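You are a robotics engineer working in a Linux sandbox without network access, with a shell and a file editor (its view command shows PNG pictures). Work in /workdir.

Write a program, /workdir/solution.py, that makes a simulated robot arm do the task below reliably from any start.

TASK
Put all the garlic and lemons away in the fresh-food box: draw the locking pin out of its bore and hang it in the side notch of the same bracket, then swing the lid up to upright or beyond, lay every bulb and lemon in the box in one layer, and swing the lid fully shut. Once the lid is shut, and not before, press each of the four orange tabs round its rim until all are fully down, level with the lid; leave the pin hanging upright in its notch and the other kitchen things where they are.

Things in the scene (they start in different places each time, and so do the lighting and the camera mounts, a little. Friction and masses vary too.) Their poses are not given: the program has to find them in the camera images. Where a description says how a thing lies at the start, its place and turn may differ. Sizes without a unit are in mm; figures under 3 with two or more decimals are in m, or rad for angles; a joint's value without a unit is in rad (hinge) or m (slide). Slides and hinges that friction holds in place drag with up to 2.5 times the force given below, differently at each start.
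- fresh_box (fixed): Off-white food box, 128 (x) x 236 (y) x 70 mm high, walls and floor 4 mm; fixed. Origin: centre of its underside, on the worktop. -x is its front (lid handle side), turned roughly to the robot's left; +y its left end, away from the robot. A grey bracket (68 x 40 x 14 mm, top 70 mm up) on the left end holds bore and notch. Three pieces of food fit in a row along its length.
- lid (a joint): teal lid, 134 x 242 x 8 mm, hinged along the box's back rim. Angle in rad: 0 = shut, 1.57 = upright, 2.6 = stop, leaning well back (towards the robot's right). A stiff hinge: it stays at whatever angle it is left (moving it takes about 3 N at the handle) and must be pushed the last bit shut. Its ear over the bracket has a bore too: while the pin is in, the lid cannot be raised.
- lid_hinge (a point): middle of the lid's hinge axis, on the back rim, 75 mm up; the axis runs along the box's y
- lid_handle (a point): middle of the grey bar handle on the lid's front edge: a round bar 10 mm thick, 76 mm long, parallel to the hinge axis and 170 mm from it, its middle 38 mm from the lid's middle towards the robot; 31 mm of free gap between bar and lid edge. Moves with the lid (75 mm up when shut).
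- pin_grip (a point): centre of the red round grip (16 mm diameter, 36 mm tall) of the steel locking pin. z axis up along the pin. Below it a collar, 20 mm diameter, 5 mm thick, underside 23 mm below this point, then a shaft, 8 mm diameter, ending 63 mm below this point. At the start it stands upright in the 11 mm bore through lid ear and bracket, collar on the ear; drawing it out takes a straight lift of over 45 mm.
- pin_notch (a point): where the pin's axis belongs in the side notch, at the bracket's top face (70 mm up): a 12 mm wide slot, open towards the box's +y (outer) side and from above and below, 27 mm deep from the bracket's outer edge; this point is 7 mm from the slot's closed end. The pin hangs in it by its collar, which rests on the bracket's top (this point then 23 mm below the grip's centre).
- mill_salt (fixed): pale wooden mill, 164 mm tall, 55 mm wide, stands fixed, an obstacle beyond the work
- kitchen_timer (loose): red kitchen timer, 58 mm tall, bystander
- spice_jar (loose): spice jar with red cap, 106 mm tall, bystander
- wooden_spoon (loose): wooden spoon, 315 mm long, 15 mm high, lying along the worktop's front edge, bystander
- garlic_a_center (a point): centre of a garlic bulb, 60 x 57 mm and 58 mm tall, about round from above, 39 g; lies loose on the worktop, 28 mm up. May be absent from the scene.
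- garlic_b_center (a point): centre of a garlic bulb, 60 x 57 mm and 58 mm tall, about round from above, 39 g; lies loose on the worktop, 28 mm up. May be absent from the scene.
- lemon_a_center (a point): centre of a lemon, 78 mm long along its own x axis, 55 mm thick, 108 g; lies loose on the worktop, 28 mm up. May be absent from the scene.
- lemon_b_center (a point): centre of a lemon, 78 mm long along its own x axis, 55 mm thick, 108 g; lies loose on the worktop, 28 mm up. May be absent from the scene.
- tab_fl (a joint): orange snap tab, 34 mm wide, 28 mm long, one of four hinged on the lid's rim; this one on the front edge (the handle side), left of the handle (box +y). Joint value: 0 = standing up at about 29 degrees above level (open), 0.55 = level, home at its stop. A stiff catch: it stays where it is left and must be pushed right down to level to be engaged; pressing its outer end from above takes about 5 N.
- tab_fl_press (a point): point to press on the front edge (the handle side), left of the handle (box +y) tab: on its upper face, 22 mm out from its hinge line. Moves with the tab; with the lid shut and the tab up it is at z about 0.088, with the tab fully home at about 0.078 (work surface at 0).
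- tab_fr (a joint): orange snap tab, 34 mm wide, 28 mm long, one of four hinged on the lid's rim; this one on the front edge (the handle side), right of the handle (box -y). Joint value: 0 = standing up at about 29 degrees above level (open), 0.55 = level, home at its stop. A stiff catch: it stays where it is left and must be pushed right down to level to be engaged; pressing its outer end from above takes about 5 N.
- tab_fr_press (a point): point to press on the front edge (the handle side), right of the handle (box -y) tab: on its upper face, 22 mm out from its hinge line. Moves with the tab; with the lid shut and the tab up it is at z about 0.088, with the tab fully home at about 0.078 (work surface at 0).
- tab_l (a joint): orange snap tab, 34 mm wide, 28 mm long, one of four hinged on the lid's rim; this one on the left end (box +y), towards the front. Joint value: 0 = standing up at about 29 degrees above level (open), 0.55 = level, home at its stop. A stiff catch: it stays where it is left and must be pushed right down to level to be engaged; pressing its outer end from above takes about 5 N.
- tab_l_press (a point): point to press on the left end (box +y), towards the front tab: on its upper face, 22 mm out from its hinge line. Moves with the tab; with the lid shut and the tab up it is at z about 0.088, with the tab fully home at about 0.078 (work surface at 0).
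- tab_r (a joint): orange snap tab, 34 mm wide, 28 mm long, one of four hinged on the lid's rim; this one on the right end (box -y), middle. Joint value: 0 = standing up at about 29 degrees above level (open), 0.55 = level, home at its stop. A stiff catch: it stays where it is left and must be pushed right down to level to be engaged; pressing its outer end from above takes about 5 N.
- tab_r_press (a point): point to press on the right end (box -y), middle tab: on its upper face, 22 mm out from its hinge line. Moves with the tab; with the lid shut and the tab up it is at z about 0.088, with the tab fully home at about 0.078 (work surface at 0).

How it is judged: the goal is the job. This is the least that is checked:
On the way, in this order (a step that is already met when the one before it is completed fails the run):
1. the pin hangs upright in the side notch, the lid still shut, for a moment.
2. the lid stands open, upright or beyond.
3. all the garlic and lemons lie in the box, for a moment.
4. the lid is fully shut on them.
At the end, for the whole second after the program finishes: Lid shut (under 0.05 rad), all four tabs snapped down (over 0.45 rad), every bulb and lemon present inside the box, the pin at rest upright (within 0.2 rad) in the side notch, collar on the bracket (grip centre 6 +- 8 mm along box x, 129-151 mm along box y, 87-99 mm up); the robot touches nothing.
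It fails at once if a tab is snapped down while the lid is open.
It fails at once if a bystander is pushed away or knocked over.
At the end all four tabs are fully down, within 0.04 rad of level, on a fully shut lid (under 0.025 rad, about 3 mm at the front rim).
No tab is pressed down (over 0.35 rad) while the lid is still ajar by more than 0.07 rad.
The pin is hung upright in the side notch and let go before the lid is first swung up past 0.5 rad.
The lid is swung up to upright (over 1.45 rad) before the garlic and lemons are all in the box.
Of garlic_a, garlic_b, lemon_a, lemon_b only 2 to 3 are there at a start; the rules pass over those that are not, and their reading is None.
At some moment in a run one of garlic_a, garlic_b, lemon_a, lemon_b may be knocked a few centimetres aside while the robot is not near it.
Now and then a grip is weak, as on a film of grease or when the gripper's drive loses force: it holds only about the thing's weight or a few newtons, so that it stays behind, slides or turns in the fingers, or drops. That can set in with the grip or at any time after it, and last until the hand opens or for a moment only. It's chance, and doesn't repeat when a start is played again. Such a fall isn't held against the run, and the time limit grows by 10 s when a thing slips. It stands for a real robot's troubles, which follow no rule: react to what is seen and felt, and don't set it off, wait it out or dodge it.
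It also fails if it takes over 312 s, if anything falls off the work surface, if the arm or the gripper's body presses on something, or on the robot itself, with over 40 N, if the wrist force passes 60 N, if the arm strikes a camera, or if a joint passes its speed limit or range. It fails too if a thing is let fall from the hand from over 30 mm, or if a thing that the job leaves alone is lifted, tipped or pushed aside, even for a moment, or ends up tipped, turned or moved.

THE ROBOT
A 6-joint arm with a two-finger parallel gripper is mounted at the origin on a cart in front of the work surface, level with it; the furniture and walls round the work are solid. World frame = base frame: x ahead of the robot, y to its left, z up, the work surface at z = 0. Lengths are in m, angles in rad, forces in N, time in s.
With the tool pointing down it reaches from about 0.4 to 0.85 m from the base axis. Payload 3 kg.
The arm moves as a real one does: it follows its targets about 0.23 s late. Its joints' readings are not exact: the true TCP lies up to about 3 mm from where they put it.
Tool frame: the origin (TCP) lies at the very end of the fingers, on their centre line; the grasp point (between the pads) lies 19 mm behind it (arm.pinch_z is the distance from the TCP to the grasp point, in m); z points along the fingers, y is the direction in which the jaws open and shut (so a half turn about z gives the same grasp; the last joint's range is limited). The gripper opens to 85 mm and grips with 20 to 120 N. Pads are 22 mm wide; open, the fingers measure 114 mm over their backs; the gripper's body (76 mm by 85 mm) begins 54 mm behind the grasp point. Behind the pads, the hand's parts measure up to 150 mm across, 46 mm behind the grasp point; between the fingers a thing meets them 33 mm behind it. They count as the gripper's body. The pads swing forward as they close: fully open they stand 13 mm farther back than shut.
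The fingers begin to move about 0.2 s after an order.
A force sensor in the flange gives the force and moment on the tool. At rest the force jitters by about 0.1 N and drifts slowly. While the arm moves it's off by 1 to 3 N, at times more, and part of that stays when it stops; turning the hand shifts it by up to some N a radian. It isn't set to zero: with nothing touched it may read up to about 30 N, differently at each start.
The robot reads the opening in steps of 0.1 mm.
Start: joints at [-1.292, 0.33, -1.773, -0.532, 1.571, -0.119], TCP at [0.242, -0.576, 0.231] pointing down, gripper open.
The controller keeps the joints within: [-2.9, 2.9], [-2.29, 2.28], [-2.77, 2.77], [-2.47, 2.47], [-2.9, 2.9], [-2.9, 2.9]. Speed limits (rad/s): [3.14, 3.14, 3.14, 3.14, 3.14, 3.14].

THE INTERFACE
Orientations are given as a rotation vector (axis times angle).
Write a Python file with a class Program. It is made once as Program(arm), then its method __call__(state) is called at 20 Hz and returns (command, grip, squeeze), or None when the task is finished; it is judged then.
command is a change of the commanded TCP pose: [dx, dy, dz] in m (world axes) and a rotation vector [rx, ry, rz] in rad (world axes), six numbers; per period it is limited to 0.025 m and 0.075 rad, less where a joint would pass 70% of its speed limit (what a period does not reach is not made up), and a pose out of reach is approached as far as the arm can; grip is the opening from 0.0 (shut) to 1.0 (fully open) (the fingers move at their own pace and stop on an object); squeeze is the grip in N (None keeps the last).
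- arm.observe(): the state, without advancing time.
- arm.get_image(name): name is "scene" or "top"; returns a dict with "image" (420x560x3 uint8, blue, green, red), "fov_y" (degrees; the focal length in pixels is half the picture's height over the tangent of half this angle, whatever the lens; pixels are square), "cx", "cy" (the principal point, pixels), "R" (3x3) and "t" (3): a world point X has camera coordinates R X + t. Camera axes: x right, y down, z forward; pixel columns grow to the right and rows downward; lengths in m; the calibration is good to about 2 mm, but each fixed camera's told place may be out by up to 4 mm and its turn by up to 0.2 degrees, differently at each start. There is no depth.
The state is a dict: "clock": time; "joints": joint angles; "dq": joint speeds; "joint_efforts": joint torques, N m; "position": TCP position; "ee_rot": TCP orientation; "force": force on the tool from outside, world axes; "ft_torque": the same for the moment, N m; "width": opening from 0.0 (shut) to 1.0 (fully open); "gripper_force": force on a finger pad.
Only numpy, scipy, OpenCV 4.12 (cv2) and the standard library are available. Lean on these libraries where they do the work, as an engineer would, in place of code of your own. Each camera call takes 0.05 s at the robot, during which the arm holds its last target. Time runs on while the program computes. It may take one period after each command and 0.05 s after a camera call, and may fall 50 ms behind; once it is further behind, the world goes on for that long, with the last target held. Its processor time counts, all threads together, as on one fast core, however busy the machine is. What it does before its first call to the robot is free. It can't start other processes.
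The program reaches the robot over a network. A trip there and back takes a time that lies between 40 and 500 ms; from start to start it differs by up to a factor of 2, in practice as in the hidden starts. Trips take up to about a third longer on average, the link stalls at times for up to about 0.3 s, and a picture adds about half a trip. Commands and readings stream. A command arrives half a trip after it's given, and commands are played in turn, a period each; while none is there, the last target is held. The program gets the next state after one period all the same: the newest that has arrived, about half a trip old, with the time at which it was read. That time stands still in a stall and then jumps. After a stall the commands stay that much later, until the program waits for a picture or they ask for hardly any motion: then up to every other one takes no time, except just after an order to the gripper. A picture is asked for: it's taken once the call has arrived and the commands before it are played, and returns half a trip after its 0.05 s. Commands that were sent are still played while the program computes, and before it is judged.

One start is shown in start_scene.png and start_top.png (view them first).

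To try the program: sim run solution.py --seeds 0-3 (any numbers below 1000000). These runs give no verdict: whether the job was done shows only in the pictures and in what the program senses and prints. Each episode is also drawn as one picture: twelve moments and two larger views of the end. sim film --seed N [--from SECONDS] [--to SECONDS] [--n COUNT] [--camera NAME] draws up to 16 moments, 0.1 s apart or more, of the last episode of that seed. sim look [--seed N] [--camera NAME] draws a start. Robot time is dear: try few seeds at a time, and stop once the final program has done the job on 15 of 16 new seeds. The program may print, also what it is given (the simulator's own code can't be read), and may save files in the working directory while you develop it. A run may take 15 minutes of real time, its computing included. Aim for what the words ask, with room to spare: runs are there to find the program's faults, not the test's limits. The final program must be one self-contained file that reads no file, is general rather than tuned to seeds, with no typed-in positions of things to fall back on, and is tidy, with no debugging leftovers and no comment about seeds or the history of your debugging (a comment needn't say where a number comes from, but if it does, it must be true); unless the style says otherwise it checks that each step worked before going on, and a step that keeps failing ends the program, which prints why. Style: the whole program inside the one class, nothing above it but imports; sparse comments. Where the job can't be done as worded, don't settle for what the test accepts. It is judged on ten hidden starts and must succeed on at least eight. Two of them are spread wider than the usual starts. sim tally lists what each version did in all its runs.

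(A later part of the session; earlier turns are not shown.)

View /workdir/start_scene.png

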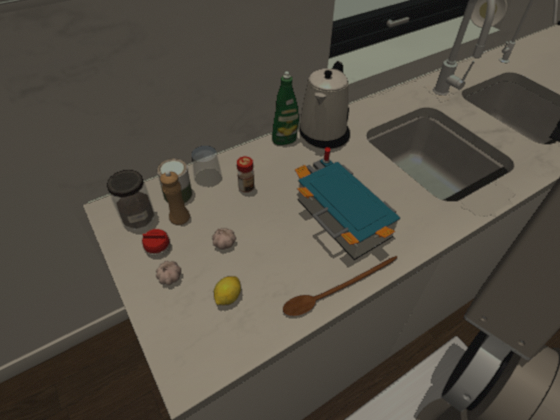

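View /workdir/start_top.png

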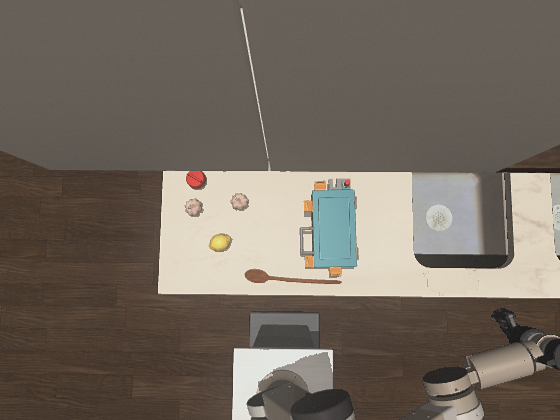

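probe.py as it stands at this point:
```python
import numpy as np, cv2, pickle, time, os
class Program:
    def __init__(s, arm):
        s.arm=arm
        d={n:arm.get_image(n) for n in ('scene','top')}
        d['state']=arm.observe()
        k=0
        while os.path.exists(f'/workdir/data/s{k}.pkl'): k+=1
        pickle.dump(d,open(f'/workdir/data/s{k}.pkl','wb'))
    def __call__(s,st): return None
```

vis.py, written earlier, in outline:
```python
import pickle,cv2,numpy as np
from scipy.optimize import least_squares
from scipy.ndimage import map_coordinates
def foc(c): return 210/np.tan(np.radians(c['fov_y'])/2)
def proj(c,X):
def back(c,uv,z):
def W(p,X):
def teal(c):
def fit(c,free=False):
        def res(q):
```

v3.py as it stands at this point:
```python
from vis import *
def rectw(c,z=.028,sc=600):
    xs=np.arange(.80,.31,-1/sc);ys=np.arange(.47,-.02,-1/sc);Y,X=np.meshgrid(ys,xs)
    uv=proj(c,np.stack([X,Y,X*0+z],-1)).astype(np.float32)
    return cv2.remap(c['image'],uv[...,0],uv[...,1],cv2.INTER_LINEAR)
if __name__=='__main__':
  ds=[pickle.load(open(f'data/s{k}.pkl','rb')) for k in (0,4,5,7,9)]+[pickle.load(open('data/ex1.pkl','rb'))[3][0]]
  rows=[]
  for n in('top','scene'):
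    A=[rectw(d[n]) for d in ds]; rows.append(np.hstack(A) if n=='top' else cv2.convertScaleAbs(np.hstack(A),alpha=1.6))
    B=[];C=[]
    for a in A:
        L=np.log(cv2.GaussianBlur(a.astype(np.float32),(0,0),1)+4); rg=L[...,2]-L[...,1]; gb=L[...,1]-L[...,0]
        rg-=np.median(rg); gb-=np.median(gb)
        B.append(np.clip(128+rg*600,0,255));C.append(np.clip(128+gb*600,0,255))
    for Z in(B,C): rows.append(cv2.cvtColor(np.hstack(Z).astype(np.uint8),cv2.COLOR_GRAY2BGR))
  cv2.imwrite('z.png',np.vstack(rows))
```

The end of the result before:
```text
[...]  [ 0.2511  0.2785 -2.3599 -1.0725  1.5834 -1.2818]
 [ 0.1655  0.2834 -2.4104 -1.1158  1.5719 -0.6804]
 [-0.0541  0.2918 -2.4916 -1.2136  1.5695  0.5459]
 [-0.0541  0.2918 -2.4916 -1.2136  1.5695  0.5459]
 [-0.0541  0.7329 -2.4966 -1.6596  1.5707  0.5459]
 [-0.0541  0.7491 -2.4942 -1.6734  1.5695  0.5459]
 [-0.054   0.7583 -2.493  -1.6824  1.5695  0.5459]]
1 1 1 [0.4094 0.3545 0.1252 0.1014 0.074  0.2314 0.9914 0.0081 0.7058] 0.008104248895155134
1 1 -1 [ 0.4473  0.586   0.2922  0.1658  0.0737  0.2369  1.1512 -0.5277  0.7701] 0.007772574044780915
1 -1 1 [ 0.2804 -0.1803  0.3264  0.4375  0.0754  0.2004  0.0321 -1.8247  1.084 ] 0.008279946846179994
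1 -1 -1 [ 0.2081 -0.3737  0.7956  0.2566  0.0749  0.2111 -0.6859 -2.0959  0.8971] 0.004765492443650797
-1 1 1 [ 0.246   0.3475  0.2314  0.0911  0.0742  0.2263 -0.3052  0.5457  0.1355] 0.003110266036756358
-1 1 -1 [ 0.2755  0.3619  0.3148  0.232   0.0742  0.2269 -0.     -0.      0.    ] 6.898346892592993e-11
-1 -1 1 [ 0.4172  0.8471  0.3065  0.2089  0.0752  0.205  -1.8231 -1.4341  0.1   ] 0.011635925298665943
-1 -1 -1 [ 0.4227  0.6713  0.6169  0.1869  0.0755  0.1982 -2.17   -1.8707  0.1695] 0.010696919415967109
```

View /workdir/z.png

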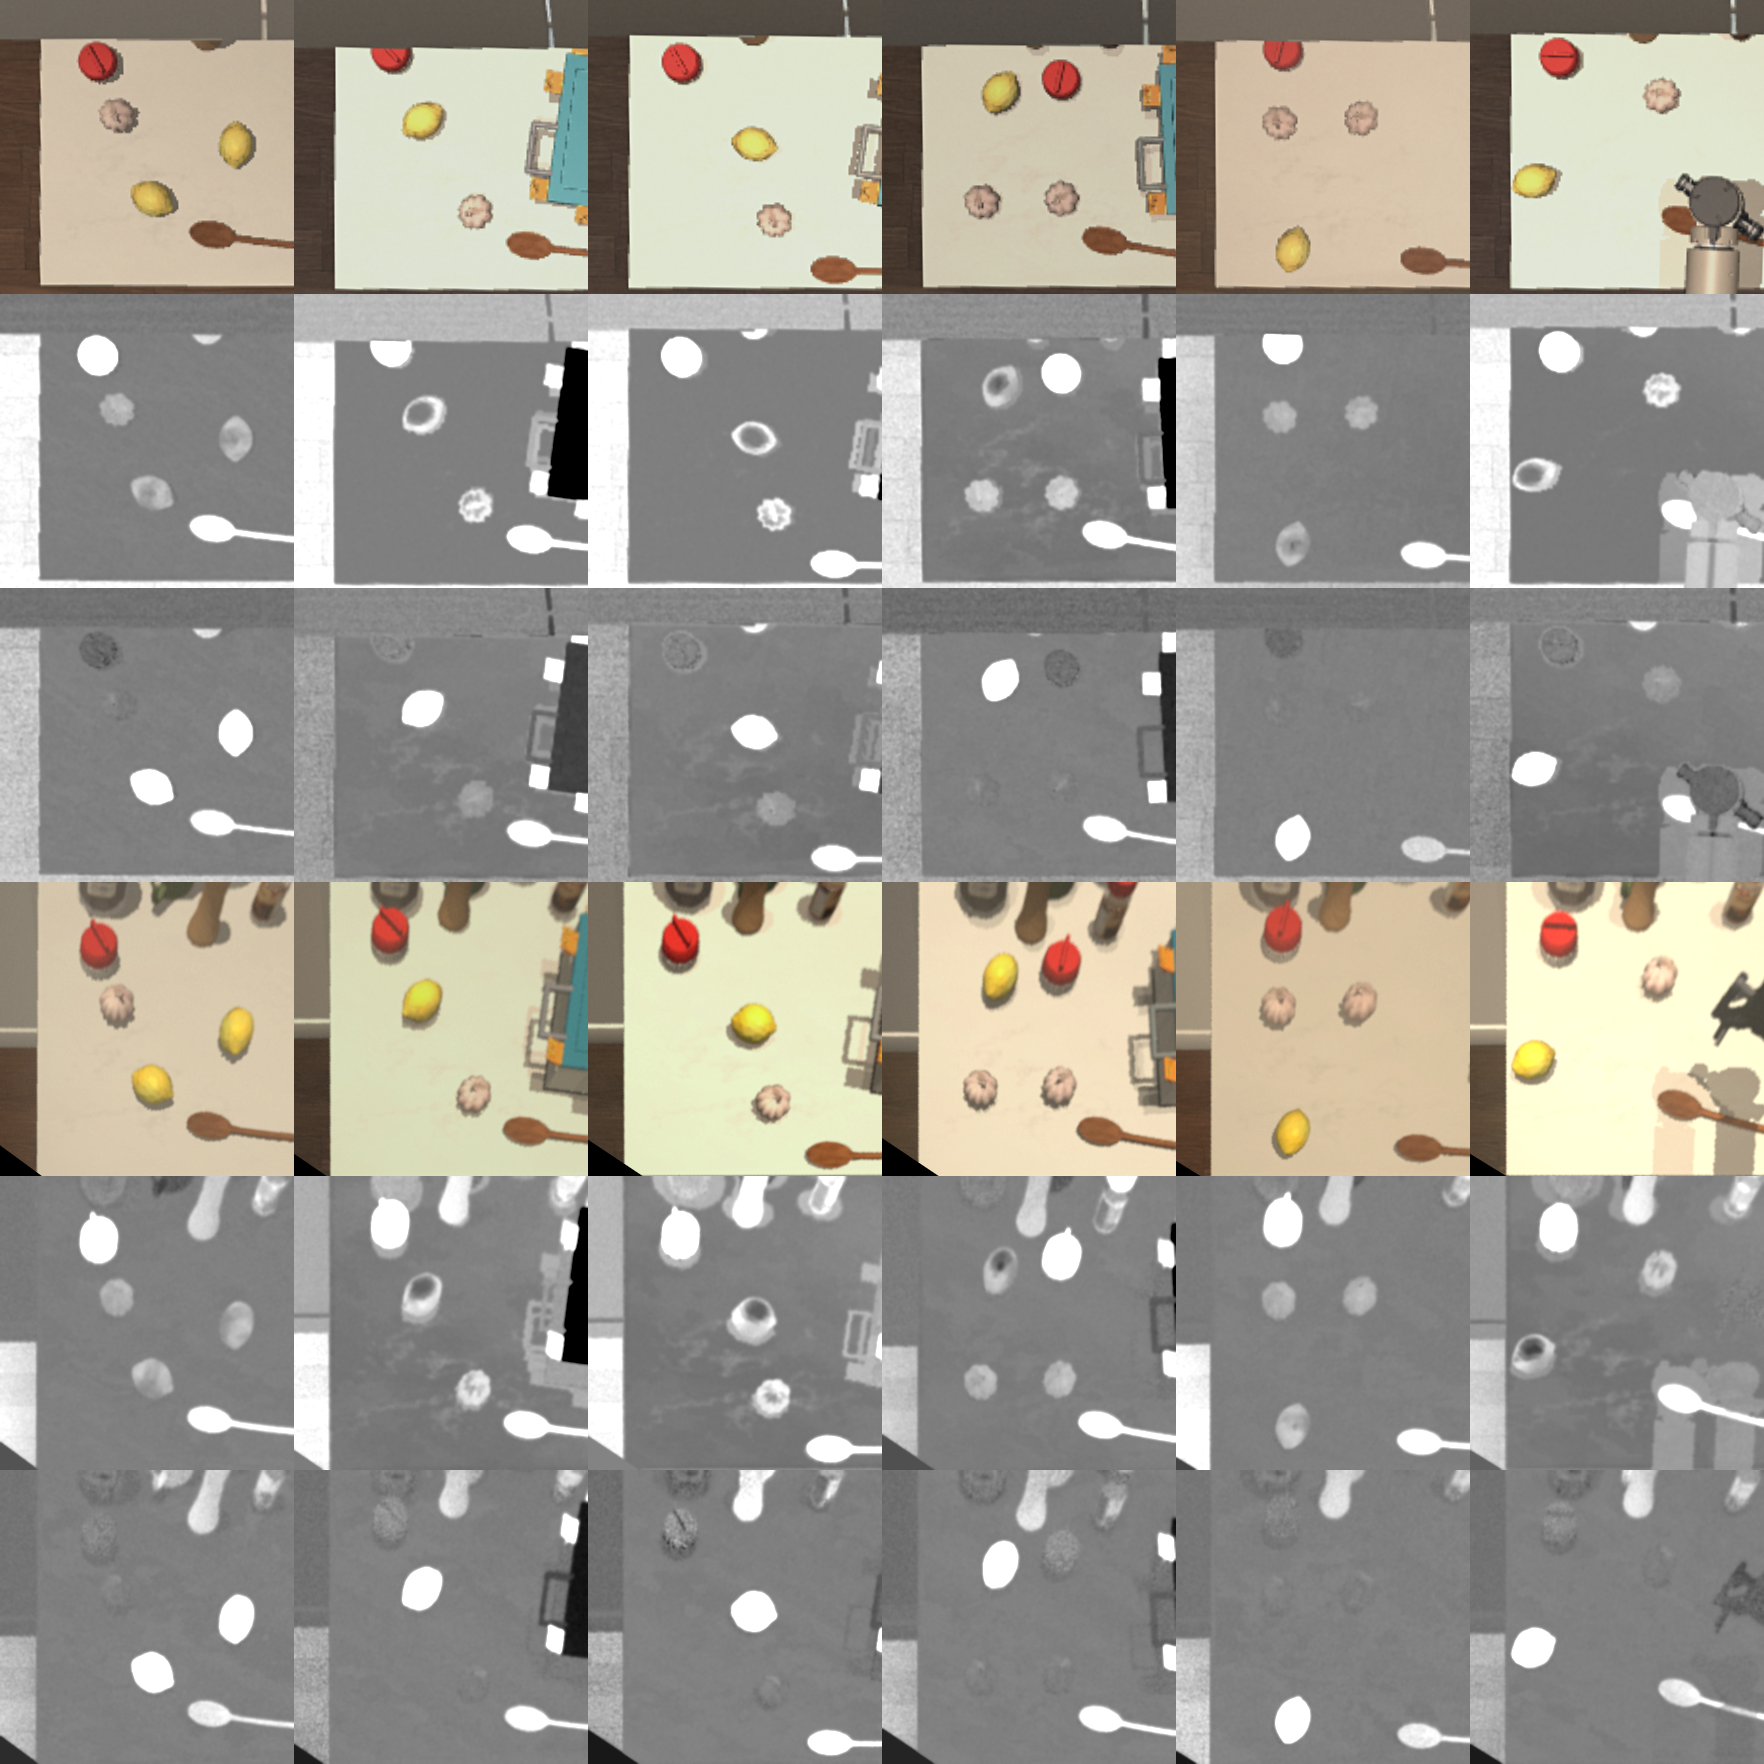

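```bash
cd /workdir; sim run probe.py --seeds 12-47 | tail -1; cat > cab2.py <<'E'
from vis import *
o=[]
for k in range(48):
    d=pickle.load(open(f'data/s{k}.pkl','rb')); c=d['scene']
    if k in (6,8,1,7): o.append(cv2.resize(cv2.convertScaleAbs(c['image'][:70,:200],alpha=2.5),None,fx=4,fy=4))
    if k in (6,8):
      t=d['top']; ot=-t['R'].T@t['t']
      print(k,[ (z,np.round(back(c,uv,z),3)) for uv in ([0,20],) for z in (.45,.5,.55,.6)])
cv2.imwrite('z.png',np.vstack([np.hstack(o[:2]),np.hstack(o[2:])]))
A=[]
for k in range(48):
    c=pickle.load(open(f'data/s{k}.pkl','rb'))['top']; g=c['image'].astype(float).mean(2)
    pts=[];fr=[]
    for u in range(200,380,4):
        col=g[140:200,u]; i=np.argmax(np.diff(col)); 
        if np.diff(col)[i]>40: pts.append((u,140+i+.5))
        col=g[270:308,u]; i=len(col)-1-np.argmax(col[::-1]>140); fr.append((u,270+i+.5))
    P=back(c,pts,0); oo=-c['R'].T@c['t']; F=back(c,fr,0); e=np.median(F[:,0])-.32
    A.append((oo[0]-e*.5,oo[2],np.median(P[:,0])-e))
A=np.array(A);r=least_squares(lambda x:A[:,0]+(x[0]-A[:,0])*A[:,1]/(A[:,1]-x[1])-A[:,2],[.6,.5]);print(r.x,np.std(r.fun))
for k in range(48):
    d=pickle.load(open(f'data/s{k}.pkl','rb')); print(k,np.round(fit(d['top'])[0]*[1,1,57.3],3),end='; ')
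a=[pickle.load(open(f'data/s{k}.pkl','rb'))['top']['image'][150:310,140:420] for k in range(12,48)]
cv2.imwrite('all_top.png',np.vstack([np.hstack(a[i:i+6]) for i in range(0,36,6)]))
E
python3 cab2.py
```

View /workdir/z.png

View /workdir/all_top.png

```text
36 run
6 [(0.45, array([1.13 , 0.363, 0.45 ])), (0.5, array([0.985, 0.364, 0.5  ])), (0.55, array([0.841, 0.364, 0.55 ])), (0.6, array([0.696, 0.365, 0.6  ]))]
8 [(0.45, array([1.118, 0.409, 0.45 ])), (0.5, array([0.969, 0.403, 0.5  ])), (0.55, array([0.819, 0.396, 0.55 ])), (0.6, array([0.67 , 0.389, 0.6  ]))]
[0.59722707 0.61586469] 0.0016378931325915103
0 [  0.516  -0.296 -81.3  ]; 1 [  0.566  -0.129 -97.565]; 2 [  0.549  -0.087 -81.753]; 3 [  0.57   -0.101 -88.464]; 4 [ 5.7400e-01 -3.3000e-02 -9.7852e+01]; 5 [ 5.6600e-01 -9.3000e-02 -9.8918e+01]; 6 [  0.566  -0.15  -92.122]; 7 [ 5.6700e-01 -6.2000e-02 -8.6994e+01]; 8 [  0.489  -0.266 -88.736]; 9 [  0.541  -0.158 -96.462]; 10 [  0.563  -0.187 -85.138]; 11 [  0.545  -0.12  -91.061]; 12 [  0.53   -0.151 -83.227]; 13 [  0.525  -0.234 -97.067]; 14 [  0.549  -0.161 -95.958]; 15 [  0.551  -0.177 -98.2  ]; 16 [  0.524  -0.197 -92.426]; 17 [ 5.6500e-01 -7.1000e-02 -9.7552e+01]; 18 [  0.555  -0.109 -97.93 ]; 19 [  0.566  -0.113 -93.55 ]; 20 [  0.525  -0.211 -97.482]; 21 [  0.531  -0.243 -98.265]; 22 [  0.528  -0.183 -87.235]; 23 [ 5.7900e-01 -6.4000e-02 -9.7184e+01]; 24 [  0.497  -0.244 -89.686]; 25 [  0.539  -0.221 -92.149]; 26 [  0.518  -0.231 -88.871]; 27 [  0.577  -0.091 -87.24 ]; 28 [  0.532  -0.173 -94.114]; 29 [  0.538  -0.153 -85.166]; 30 [  0.558  -0.107 -88.208]; 31 [  0.577  -0.091 -90.502]; 32 [  0.496  -0.236 -93.324]; 33 [  0.518  -0.245 -90.526]; 34 [ 5.6600e-01 -8.7000e-02 -8.7228e+01]; 35 [  0.539  -0.2   -81.761]; 36 [  0.513  -0.217 -91.665]; 37 [  0.518  -0.218 -84.377]; 38 [  0.572  -0.133 -87.569]; 39 [  0.501  -0.262 -93.561]; 40 [ 5.6000e-01 -7.9000e-02 -8.3931e+01]; 41 [  0.567  -0.089 -85.891]; 42 [  0.542  -0.145 -86.374]; 43 [  0.555  -0.148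 -83.548]; 44 [  0.561  -0.175 -84.349]; 45 [  0.525  -0.179 -87.656]; 46 [  0.552  -0.115 -81.244]; 47 [  0.541  -0.135 -85.96 ];
```

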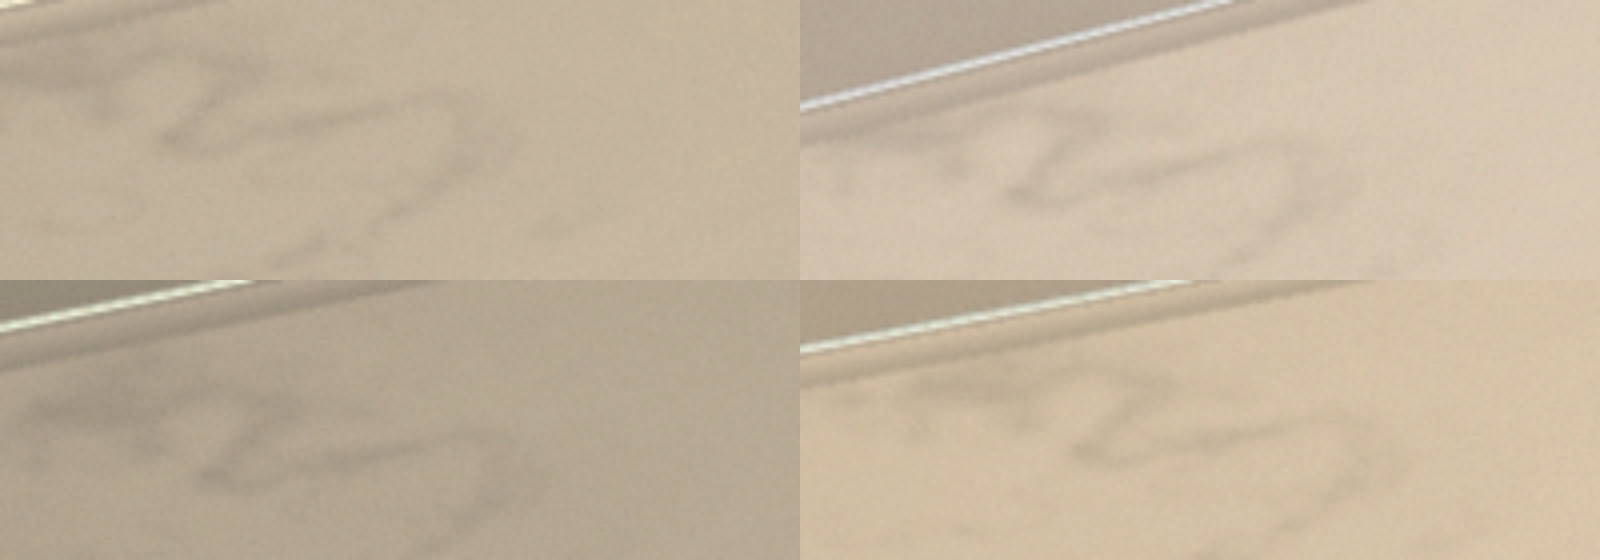

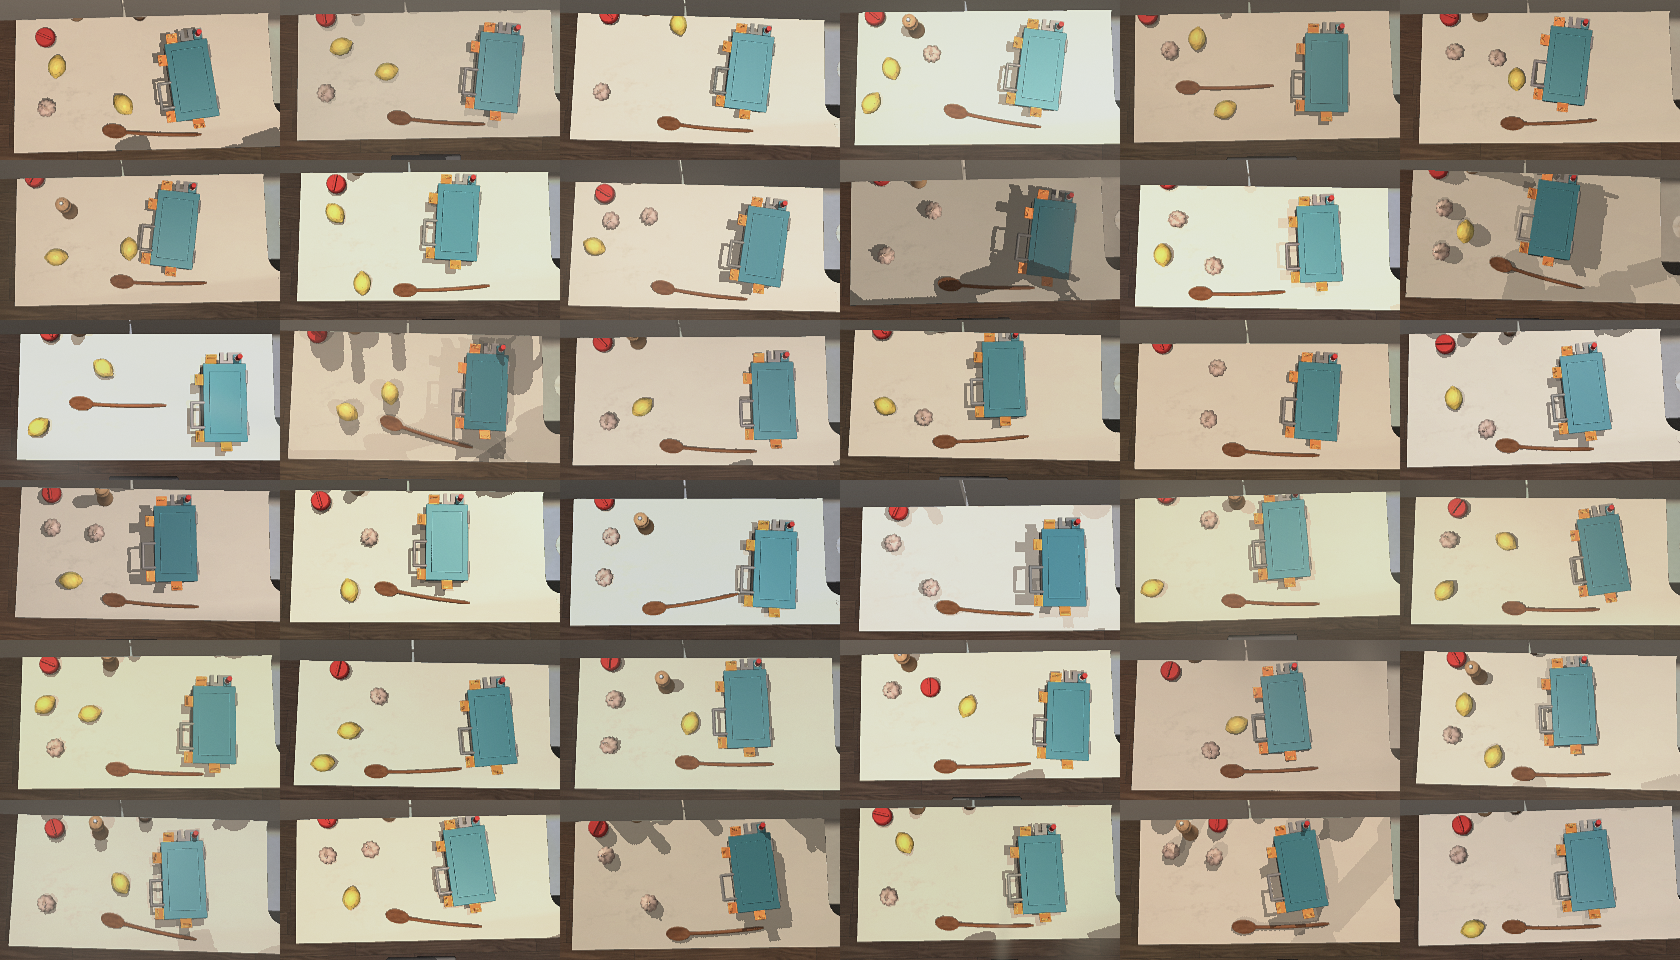

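```bash
cd /workdir; cat > v4.py <<'E'
from v3 import *
for n in ('top','scene'):
  rows=[]
  for k in range(48):
    d=pickle.load(open(f'data/s{k}.pkl','rb')); a=rectw(d[n],sc=420)
    L=np.log(cv2.GaussianBlur(a.astype(np.float32),(0,0),.8)+4); rg=L[...,2]-L[...,1]; gb=L[...,1]-L[...,0]
    m=np.s_[50:180,40:170]; r0,g0=np.median(rg[m]),np.median(gb[m])
    if n=='scene': print(k,round(r0,2),round(g0,2),end='; ')
    rg-=r0;gb-=g0
    o=np.zeros(a.shape,np.uint8)+np.clip(60+rg*900,0,255).astype(np.uint8)[...,None]
    o[(rg>.3)|(gb>.22)]=(90,60,0)
    o[(gb>.22)&(rg>.12)&(rg<.45)]=(0,120,0)
    o[(gb>.45)&(rg<.25)]=(0,255,255)
    o[(rg>.8)&(gb<.3)]=(0,0,255)
    rows.append(o)
  cv2.imwrite(f'z_{n}.png',np.vstack([np.hstack(rows[i:i+8]) for i in range(0,48,8)]))
E
python3 v4.py
```

View /workdir/z_top.png

View /workdir/z_scene.png

```text
0 0.07 0.14; 1 0.08 0.15; 2 0.09 0.19; 3 0.07 0.14; 4 0.0 0.17; 5 -0.01 0.17; 6 0.02 0.13; 7 0.08 0.15; 8 0.04 0.17; 9 0.1 0.18; 10 0.04 0.14; 11 0.09 0.14; 12 0.08 0.16; 13 0.07 0.13; 14 0.07 0.13; 15 -0.01 0.15; 16 0.11 0.17; 17 0.11 0.17; 18 0.08 0.17; 19 0.04 0.16; 20 0.07 0.14; 21 0.07 0.15; 22 0.02 0.17; 23 0.09 0.18; 24 -0.05 0.1; 25 0.1 0.16; 26 0.06 0.12; 27 0.09 0.14; 28 0.1 0.17; 29 0.06 0.11; 30 0.07 0.11; 31 0.08 0.17; 32 -0.03 0.11; 33 0.05 0.1; 34 0.08 0.17; 35 0.1 0.18; 36 0.04 0.18; 37 0.07 0.14; 38 0.04 0.15; 39 0.06 0.16; 40 0.1 0.16; 41 0.08 0.14; 42 0.03 0.13; 43 0.1 0.17; 44 0.1 0.16; 45 0.05 0.16; 46 0.09 0.17; 47 0.06 0.11;
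```

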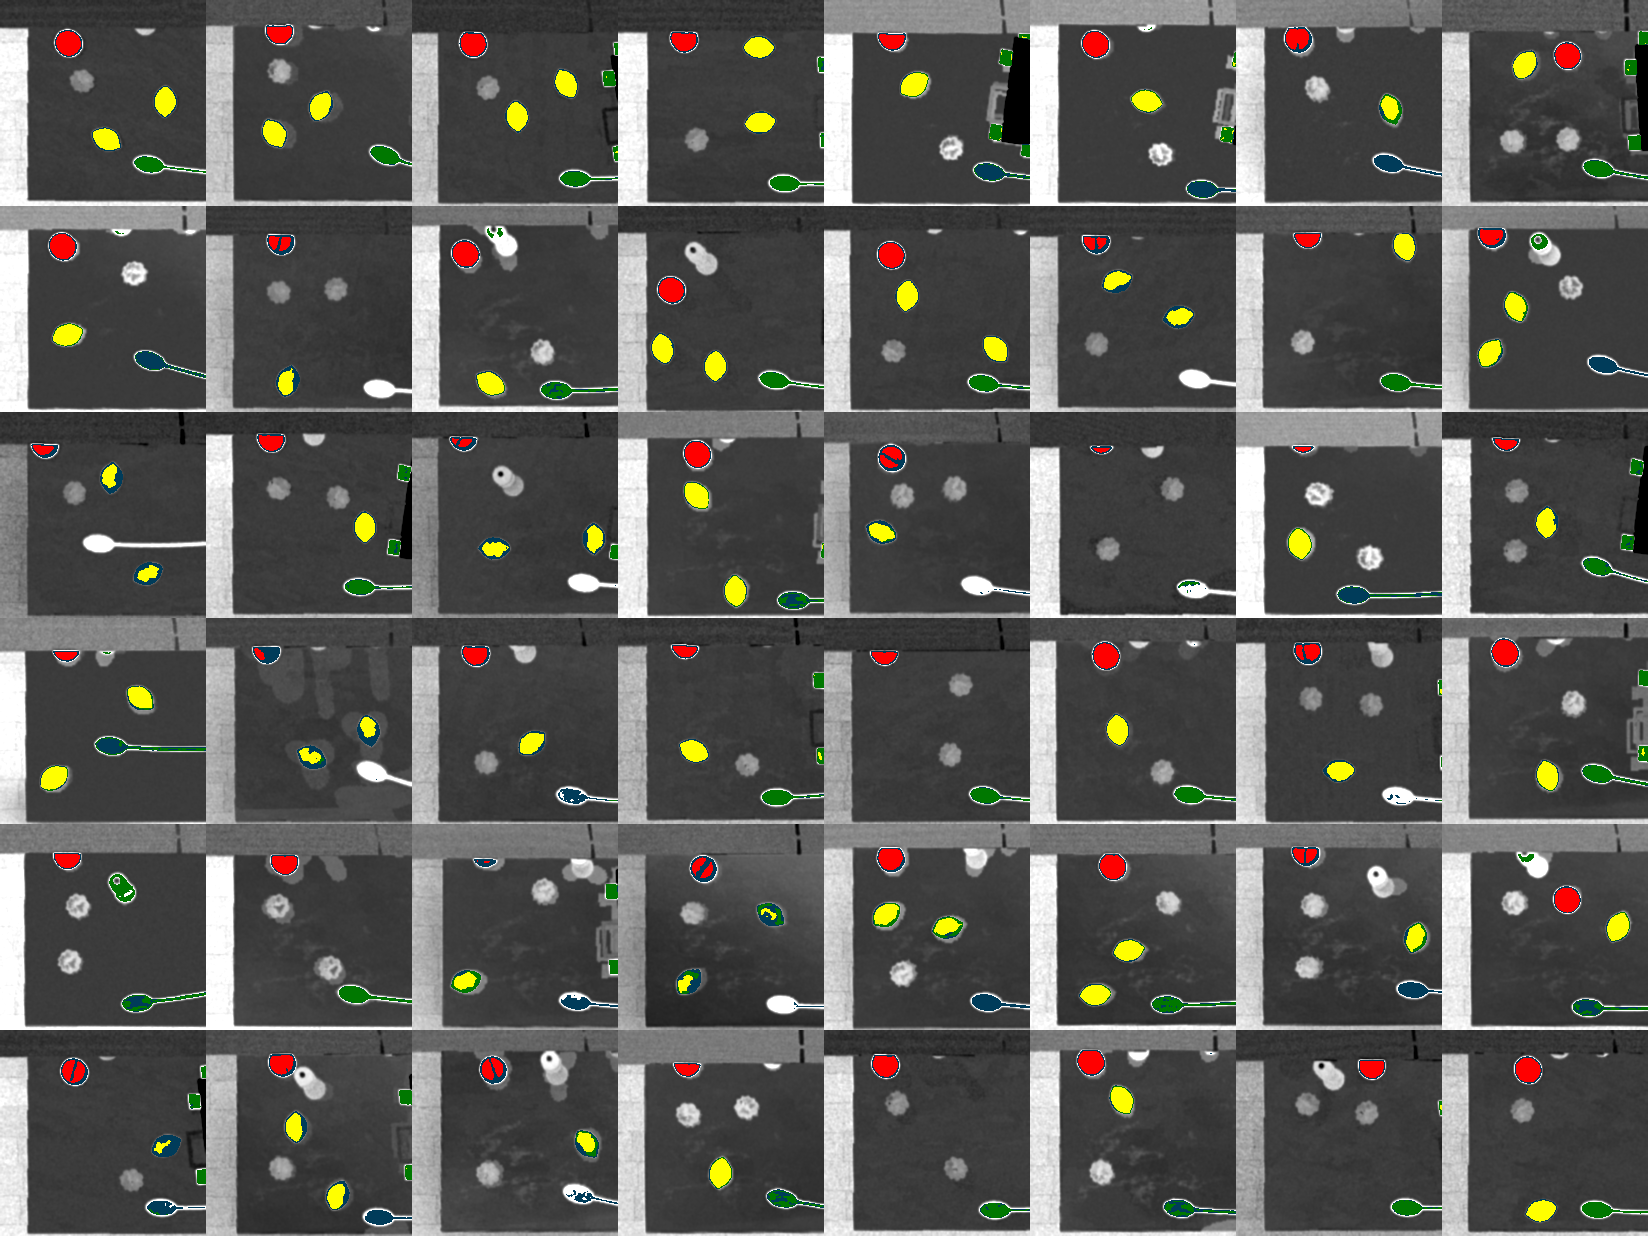

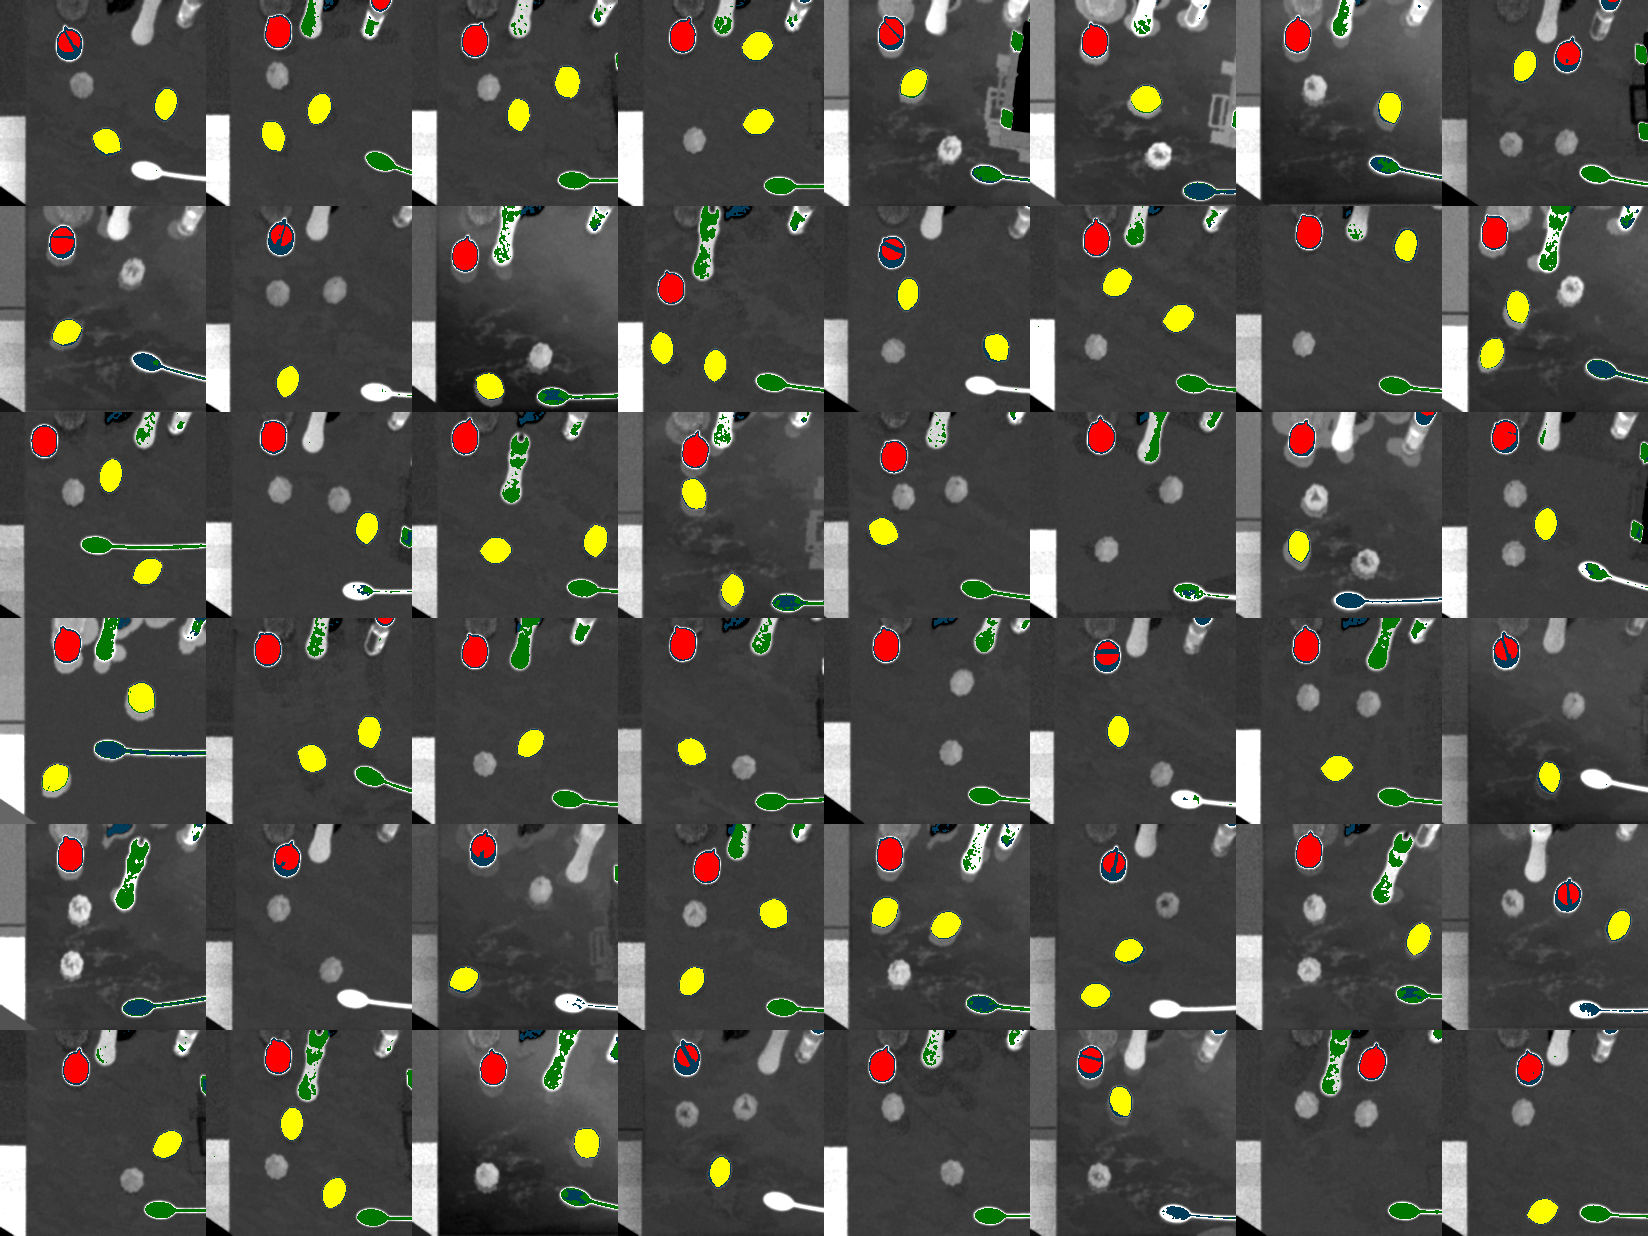

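```bash
cd /workdir; mkdir -p parts; cat > parts/head.py <<'E'
import cv2
import numpy as np
from scipy import ndimage
from scipy.optimize import least_squares
from scipy.spatial.transform import Rotation


class Program:
    """Unpin and open the fresh-food box, load it, shut it and snap its tabs.

    Places are in the box's frame, in metres, unless they are called world.
    """

    CAMERAS = ("top", "scene")
    CELL = 0.002
    LID_HALF = np.array([0.067, 0.121])
    LID_TOP = 0.079
    HINGE = np.array([0.067, 0.0, 0.075])
    FOOD_RADII = {"lemon": (0.039, 0.0275), "garlic": (0.030, 0.030)}

    class Failed(Exception):
        pass

E
cat > parts/vision.py <<'E'
    # ---- cameras

    @staticmethod
    def frame(pose):
        return Rotation.from_euler("z", pose[2]).as_matrix(), np.array([pose[0], pose[1], 0.0])

    def project(self, view, points):
        turn, origin = self.frame(view["box"])
        cam = np.asarray(points) @ (view["R"] @ turn).T + view["R"] @ origin + view["t"]
        return cam[..., :2] / cam[..., 2:] * view["focal"] + view["centre"]

    def camera_place(self, view):
        turn, origin = self.frame(view["box"])
        return (-view["R"].T @ view["t"] - origin) @ turn

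    def back_project(self, view, pixels, height):
        flat = (np.asarray(pixels, float) - view["centre"]) / view["focal"]
        rays = np.insert(flat, 2, 1.0, axis=-1) @ view["R"] @ self.frame(view["box"])[0]
        eye = self.camera_place(view)
        return eye + rays * (height - eye[2]) / rays[..., 2:]

    def sample(self, view, layer, points):
        pixels = self.project(view, points)
        return ndimage.map_coordinates(layer, [pixels[..., 1], pixels[..., 0]], order=1)

    def picture(self, name):
        """One camera's picture with its colour ratios; each camera has its own pose of the box."""
        view = dict(self.arm.get_image(name), box=self.seen_box.get(name, np.zeros(3)))
        view["focal"] = len(view["image"]) / 2 / np.tan(np.radians(view["fov_y"]) / 2)
        view["centre"] = np.array([view["cx"], view["cy"]])
        blue, green, red = cv2.split(np.log(cv2.GaussianBlur(np.float32(view["image"]), (0, 0), 0.6) + 4))
        view["red"], view["yellow"] = red - green, green - blue
        view["teal"] = np.float32(np.minimum(blue, green) - red > 0.2)
        return view

    def look(self):
        return {name: self.picture(name) for name in self.CAMERAS}

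    def grid(self, low, high, height):
        x, y = np.meshgrid(*(np.arange(a, b, self.CELL) for a, b in zip(low, high)), indexing="ij")
        return np.dstack([x, y, np.full_like(x, height)])

    @staticmethod
    def disc(radius):
        return cv2.getStructuringElement(cv2.MORPH_ELLIPSE, (2 * radius + 1,) * 2)

    def blobs(self, mask, opening=0):
        """The connected parts of a mask as index tuples, largest first."""
        labels, _ = ndimage.label(cv2.morphologyEx(np.uint8(mask), cv2.MORPH_OPEN, self.disc(opening)))
        return sorted(ndimage.value_indices(labels, ignore_value=0).values(), key=lambda b: -len(b[0]))

    @staticmethod
    def long_axis(points):
        axis = np.linalg.eigh(np.cov(points[:, :2].T))[1][:, 1]
        return (np.arctan2(axis[1], axis[0]) + np.pi / 2) % np.pi - np.pi / 2

    # ---- the box

    def fit_lid(self, view):
        """Refine the view's box pose on the stretches of the shut lid's outline that are free of fittings."""
        image = np.float32(view["image"])
        teal = image[..., :2].min(axis=2) - image[..., 2]
        stretches = [(0, 1, -0.11, 0.11), (0, -1, 0.010, 0.042), (0, -1, 0.098, 0.115), (0, -1, -0.062, -0.014),
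                     (1, -1, -0.06, -0.026), (1, -1, 0.03, 0.06), (1, 1, -0.012, 0.018)]
        for reach in (0.018, 0.010, 0.008):
            edge, normals, limits = [], [], []
            for axis, sign, start, end in stretches:
                normal = sign * np.eye(3)[axis]
                spots = np.outer(np.arange(start, end, 0.003), np.eye(3)[1 - axis]) + normal * self.LID_HALF[axis]
                side_seen = (self.camera_place(view) - spots[0]) @ normal > 0
                spots[:, 2] = self.LID_TOP - 0.004 * side_seen
                scans = spots[:, None] + np.outer(np.linspace(-reach, reach, 41), normal)
                for scan, level in zip(scans, self.sample(view, teal, scans)):
                    inside, outside = level[:4].mean(), level[-4:].mean()
                    level = level - (inside + outside) / 2
                    i = np.argmax(level < 0)
                    if inside - outside > 15 and i > 0:
                        edge.append(scan[i] + (scan[i - 1] - scan[i]) * level[i] / (level[i] - level[i - 1]))
                        normals.append(normal)
                        limits.append(self.LID_HALF[axis])
            if len(edge) < 50:
                raise self.Failed("the lid's outline is not clear in the pictures")

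            def misfit(change):
                turn, origin = self.frame(change)
                return np.sum((edge - origin) @ turn * normals, axis=1) - limits + change[3]

            change = least_squares(misfit, np.zeros(4), loss="cauchy", f_scale=reach / 10).x
            view["box"] = view["box"] + self.frame(view["box"])[0] @ change[:3]
        return view["box"]

    def find_box(self, views):
        top = views["top"]
        blobs = self.blobs(top["teal"], 2)
        if not blobs or len(blobs[0][0]) < 1500:
            raise self.Failed("no teal lid in sight")
        lid = self.back_project(top, np.column_stack(blobs[0][::-1]), self.LID_TOP)
        pose = np.r_[lid[:, :2].mean(axis=0), self.long_axis(lid) - np.pi / 2]
        for name, view in views.items():
            view["box"] = pose
            self.seen_box[name] = pose = self.fit_lid(view)
        self.box = np.mean(list(self.seen_box.values()), axis=0)
        for pose in self.seen_box.values():
            pose[2] = self.box[2]

    def on_lid(self, angle, radius, y):
        """Points of the lid's mid-plane, by their distance from the hinge."""
        return self.HINGE + np.stack(np.broadcast_arrays(-radius * np.cos(angle), y, radius * np.sin(angle)), -1)

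    def lid_angle(self, views):
        """The angle at which the lid's plate covers the teal in both pictures best."""
        angles = np.arange(0, 2.65, 0.02)
        radius, y = np.meshgrid(np.linspace(0.004, 0.130, 22), np.linspace(-0.117, 0.117, 30))
        plates = self.on_lid(angles[:, None, None], radius, y)
        score = 0
        for view in views.values():
            corners = np.float32(self.project(view, plates[:, [0, 0, -1, -1], [0, -1, -1, 0]]))
            areas = np.array([cv2.contourArea(c) for c in corners])
            score = score + (areas + 200) * (self.sample(view, view["teal"], plates).mean(axis=(1, 2)) - 0.4)
        return angles[np.argmax(score)]

    # ---- food and bystanders

    def colours(self, view, cells):
        """Redness and yellowness at the given points, as excess over the bare worktop."""
        bare = self.grid((-0.45, -0.12), (-0.12, 0.1), 0)[::5, ::5]
        return [self.sample(view, view[key], cells) - np.median(self.sample(view, view[key], bare))
                for key in ("red", "yellow")]

    def lemons_in(self, cells, red, yellow):
        found = []
        for blob in self.blobs((yellow > 0.2) & (yellow - red > 0.14), 5):
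            if 450 < len(blob[0]) < 2600 and np.median(red[blob]) < 0.6 * np.median(yellow[blob]):
                mask = np.zeros(red.shape, bool)
                mask[blob] = True
                mask = ndimage.binary_dilation(mask, iterations=4) & (yellow > 0.5 * np.median(yellow[blob]))
                mask &= yellow > red
                found += self.split_pair(cells[mask][:, :2])
        return found

    def split_pair(self, points):
        """Two lemons that touch show as one patch of twice the size."""
        if len(points) < 1450:
            return [points]
        angle = self.long_axis(points)
        side = (points - points.mean(axis=0)) @ [np.cos(angle), np.sin(angle)] > 0
        return [points[side], points[~side]]

    def garlic_map(self, red, yellow):
        """Pale pinkness, and how much each bulb-sized spot stands out from its surroundings by it."""
        vivid = ndimage.binary_dilation((yellow > 0.16) | (red > 0.32) | (red < -0.12), iterations=2)
        pink = np.float32(np.where(vivid, 0, red))
        core = cv2.filter2D(pink, -1, self.disc(12) / self.disc(12).sum())
        soft = cv2.GaussianBlur(pink, (0, 0), 2)
        around = [np.roll(soft, (round(21 * np.cos(a)), round(21 * np.sin(a))), (0, 1))
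                  for a in np.arange(12) * np.pi / 6]
        return pink, core - np.sort(around, axis=0)[8]

    def garlic_centre(self, cells, pink, peak):
        centre = cells[peak][:2]
        for _ in range(4):
            distance = np.linalg.norm(cells[..., :2] - centre, axis=2)
            inside = np.percentile(pink[distance < 0.028], 75)
            outside = np.median(pink[(distance > 0.038) & (distance < 0.048)])
            bulb = ndimage.binary_fill_holes((pink > 0.6 * inside + 0.4 * outside) & (distance < 0.035))
            if bulb.any():
                centre = cells[bulb][:, :2].mean(axis=0)
        return centre

    def find_food(self, views):
        """Every lemon and bulb, on the worktop or in the box."""
        cells = self.grid((-0.84, -0.32), (0.2, 0.36), 0.028)
        colour = {name: self.colours(view, cells) for name, view in views.items()}
        turn, origin = self.frame(self.box)
        in_box = np.all(np.abs(cells[..., :2]) < (0.05, 0.105), axis=2)
        top = views["top"]
        shown = self.sample(top, self.worktop_from_above, cells) > 0.5
        whole = ndimage.binary_erosion(shown, iterations=3)

        food = []
        side_lemons = [p.mean(axis=0) for p in self.lemons_in(cells, *colour["scene"]) if len(p) > 650]
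        for points in self.lemons_in(cells, *colour["top"]):
            centre = points.mean(axis=0)
            if len(points) < 600 and not self.is_inside(centre):
                continue
            others = [p for p in side_lemons if np.linalg.norm(p - centre) < 0.015]
            if others and not self.is_inside(centre):
                centre = (centre + others[0]) / 2
            food.append(dict(kind="lemon", at=centre, angle=self.long_axis(points)))
        return food
E
echo
```

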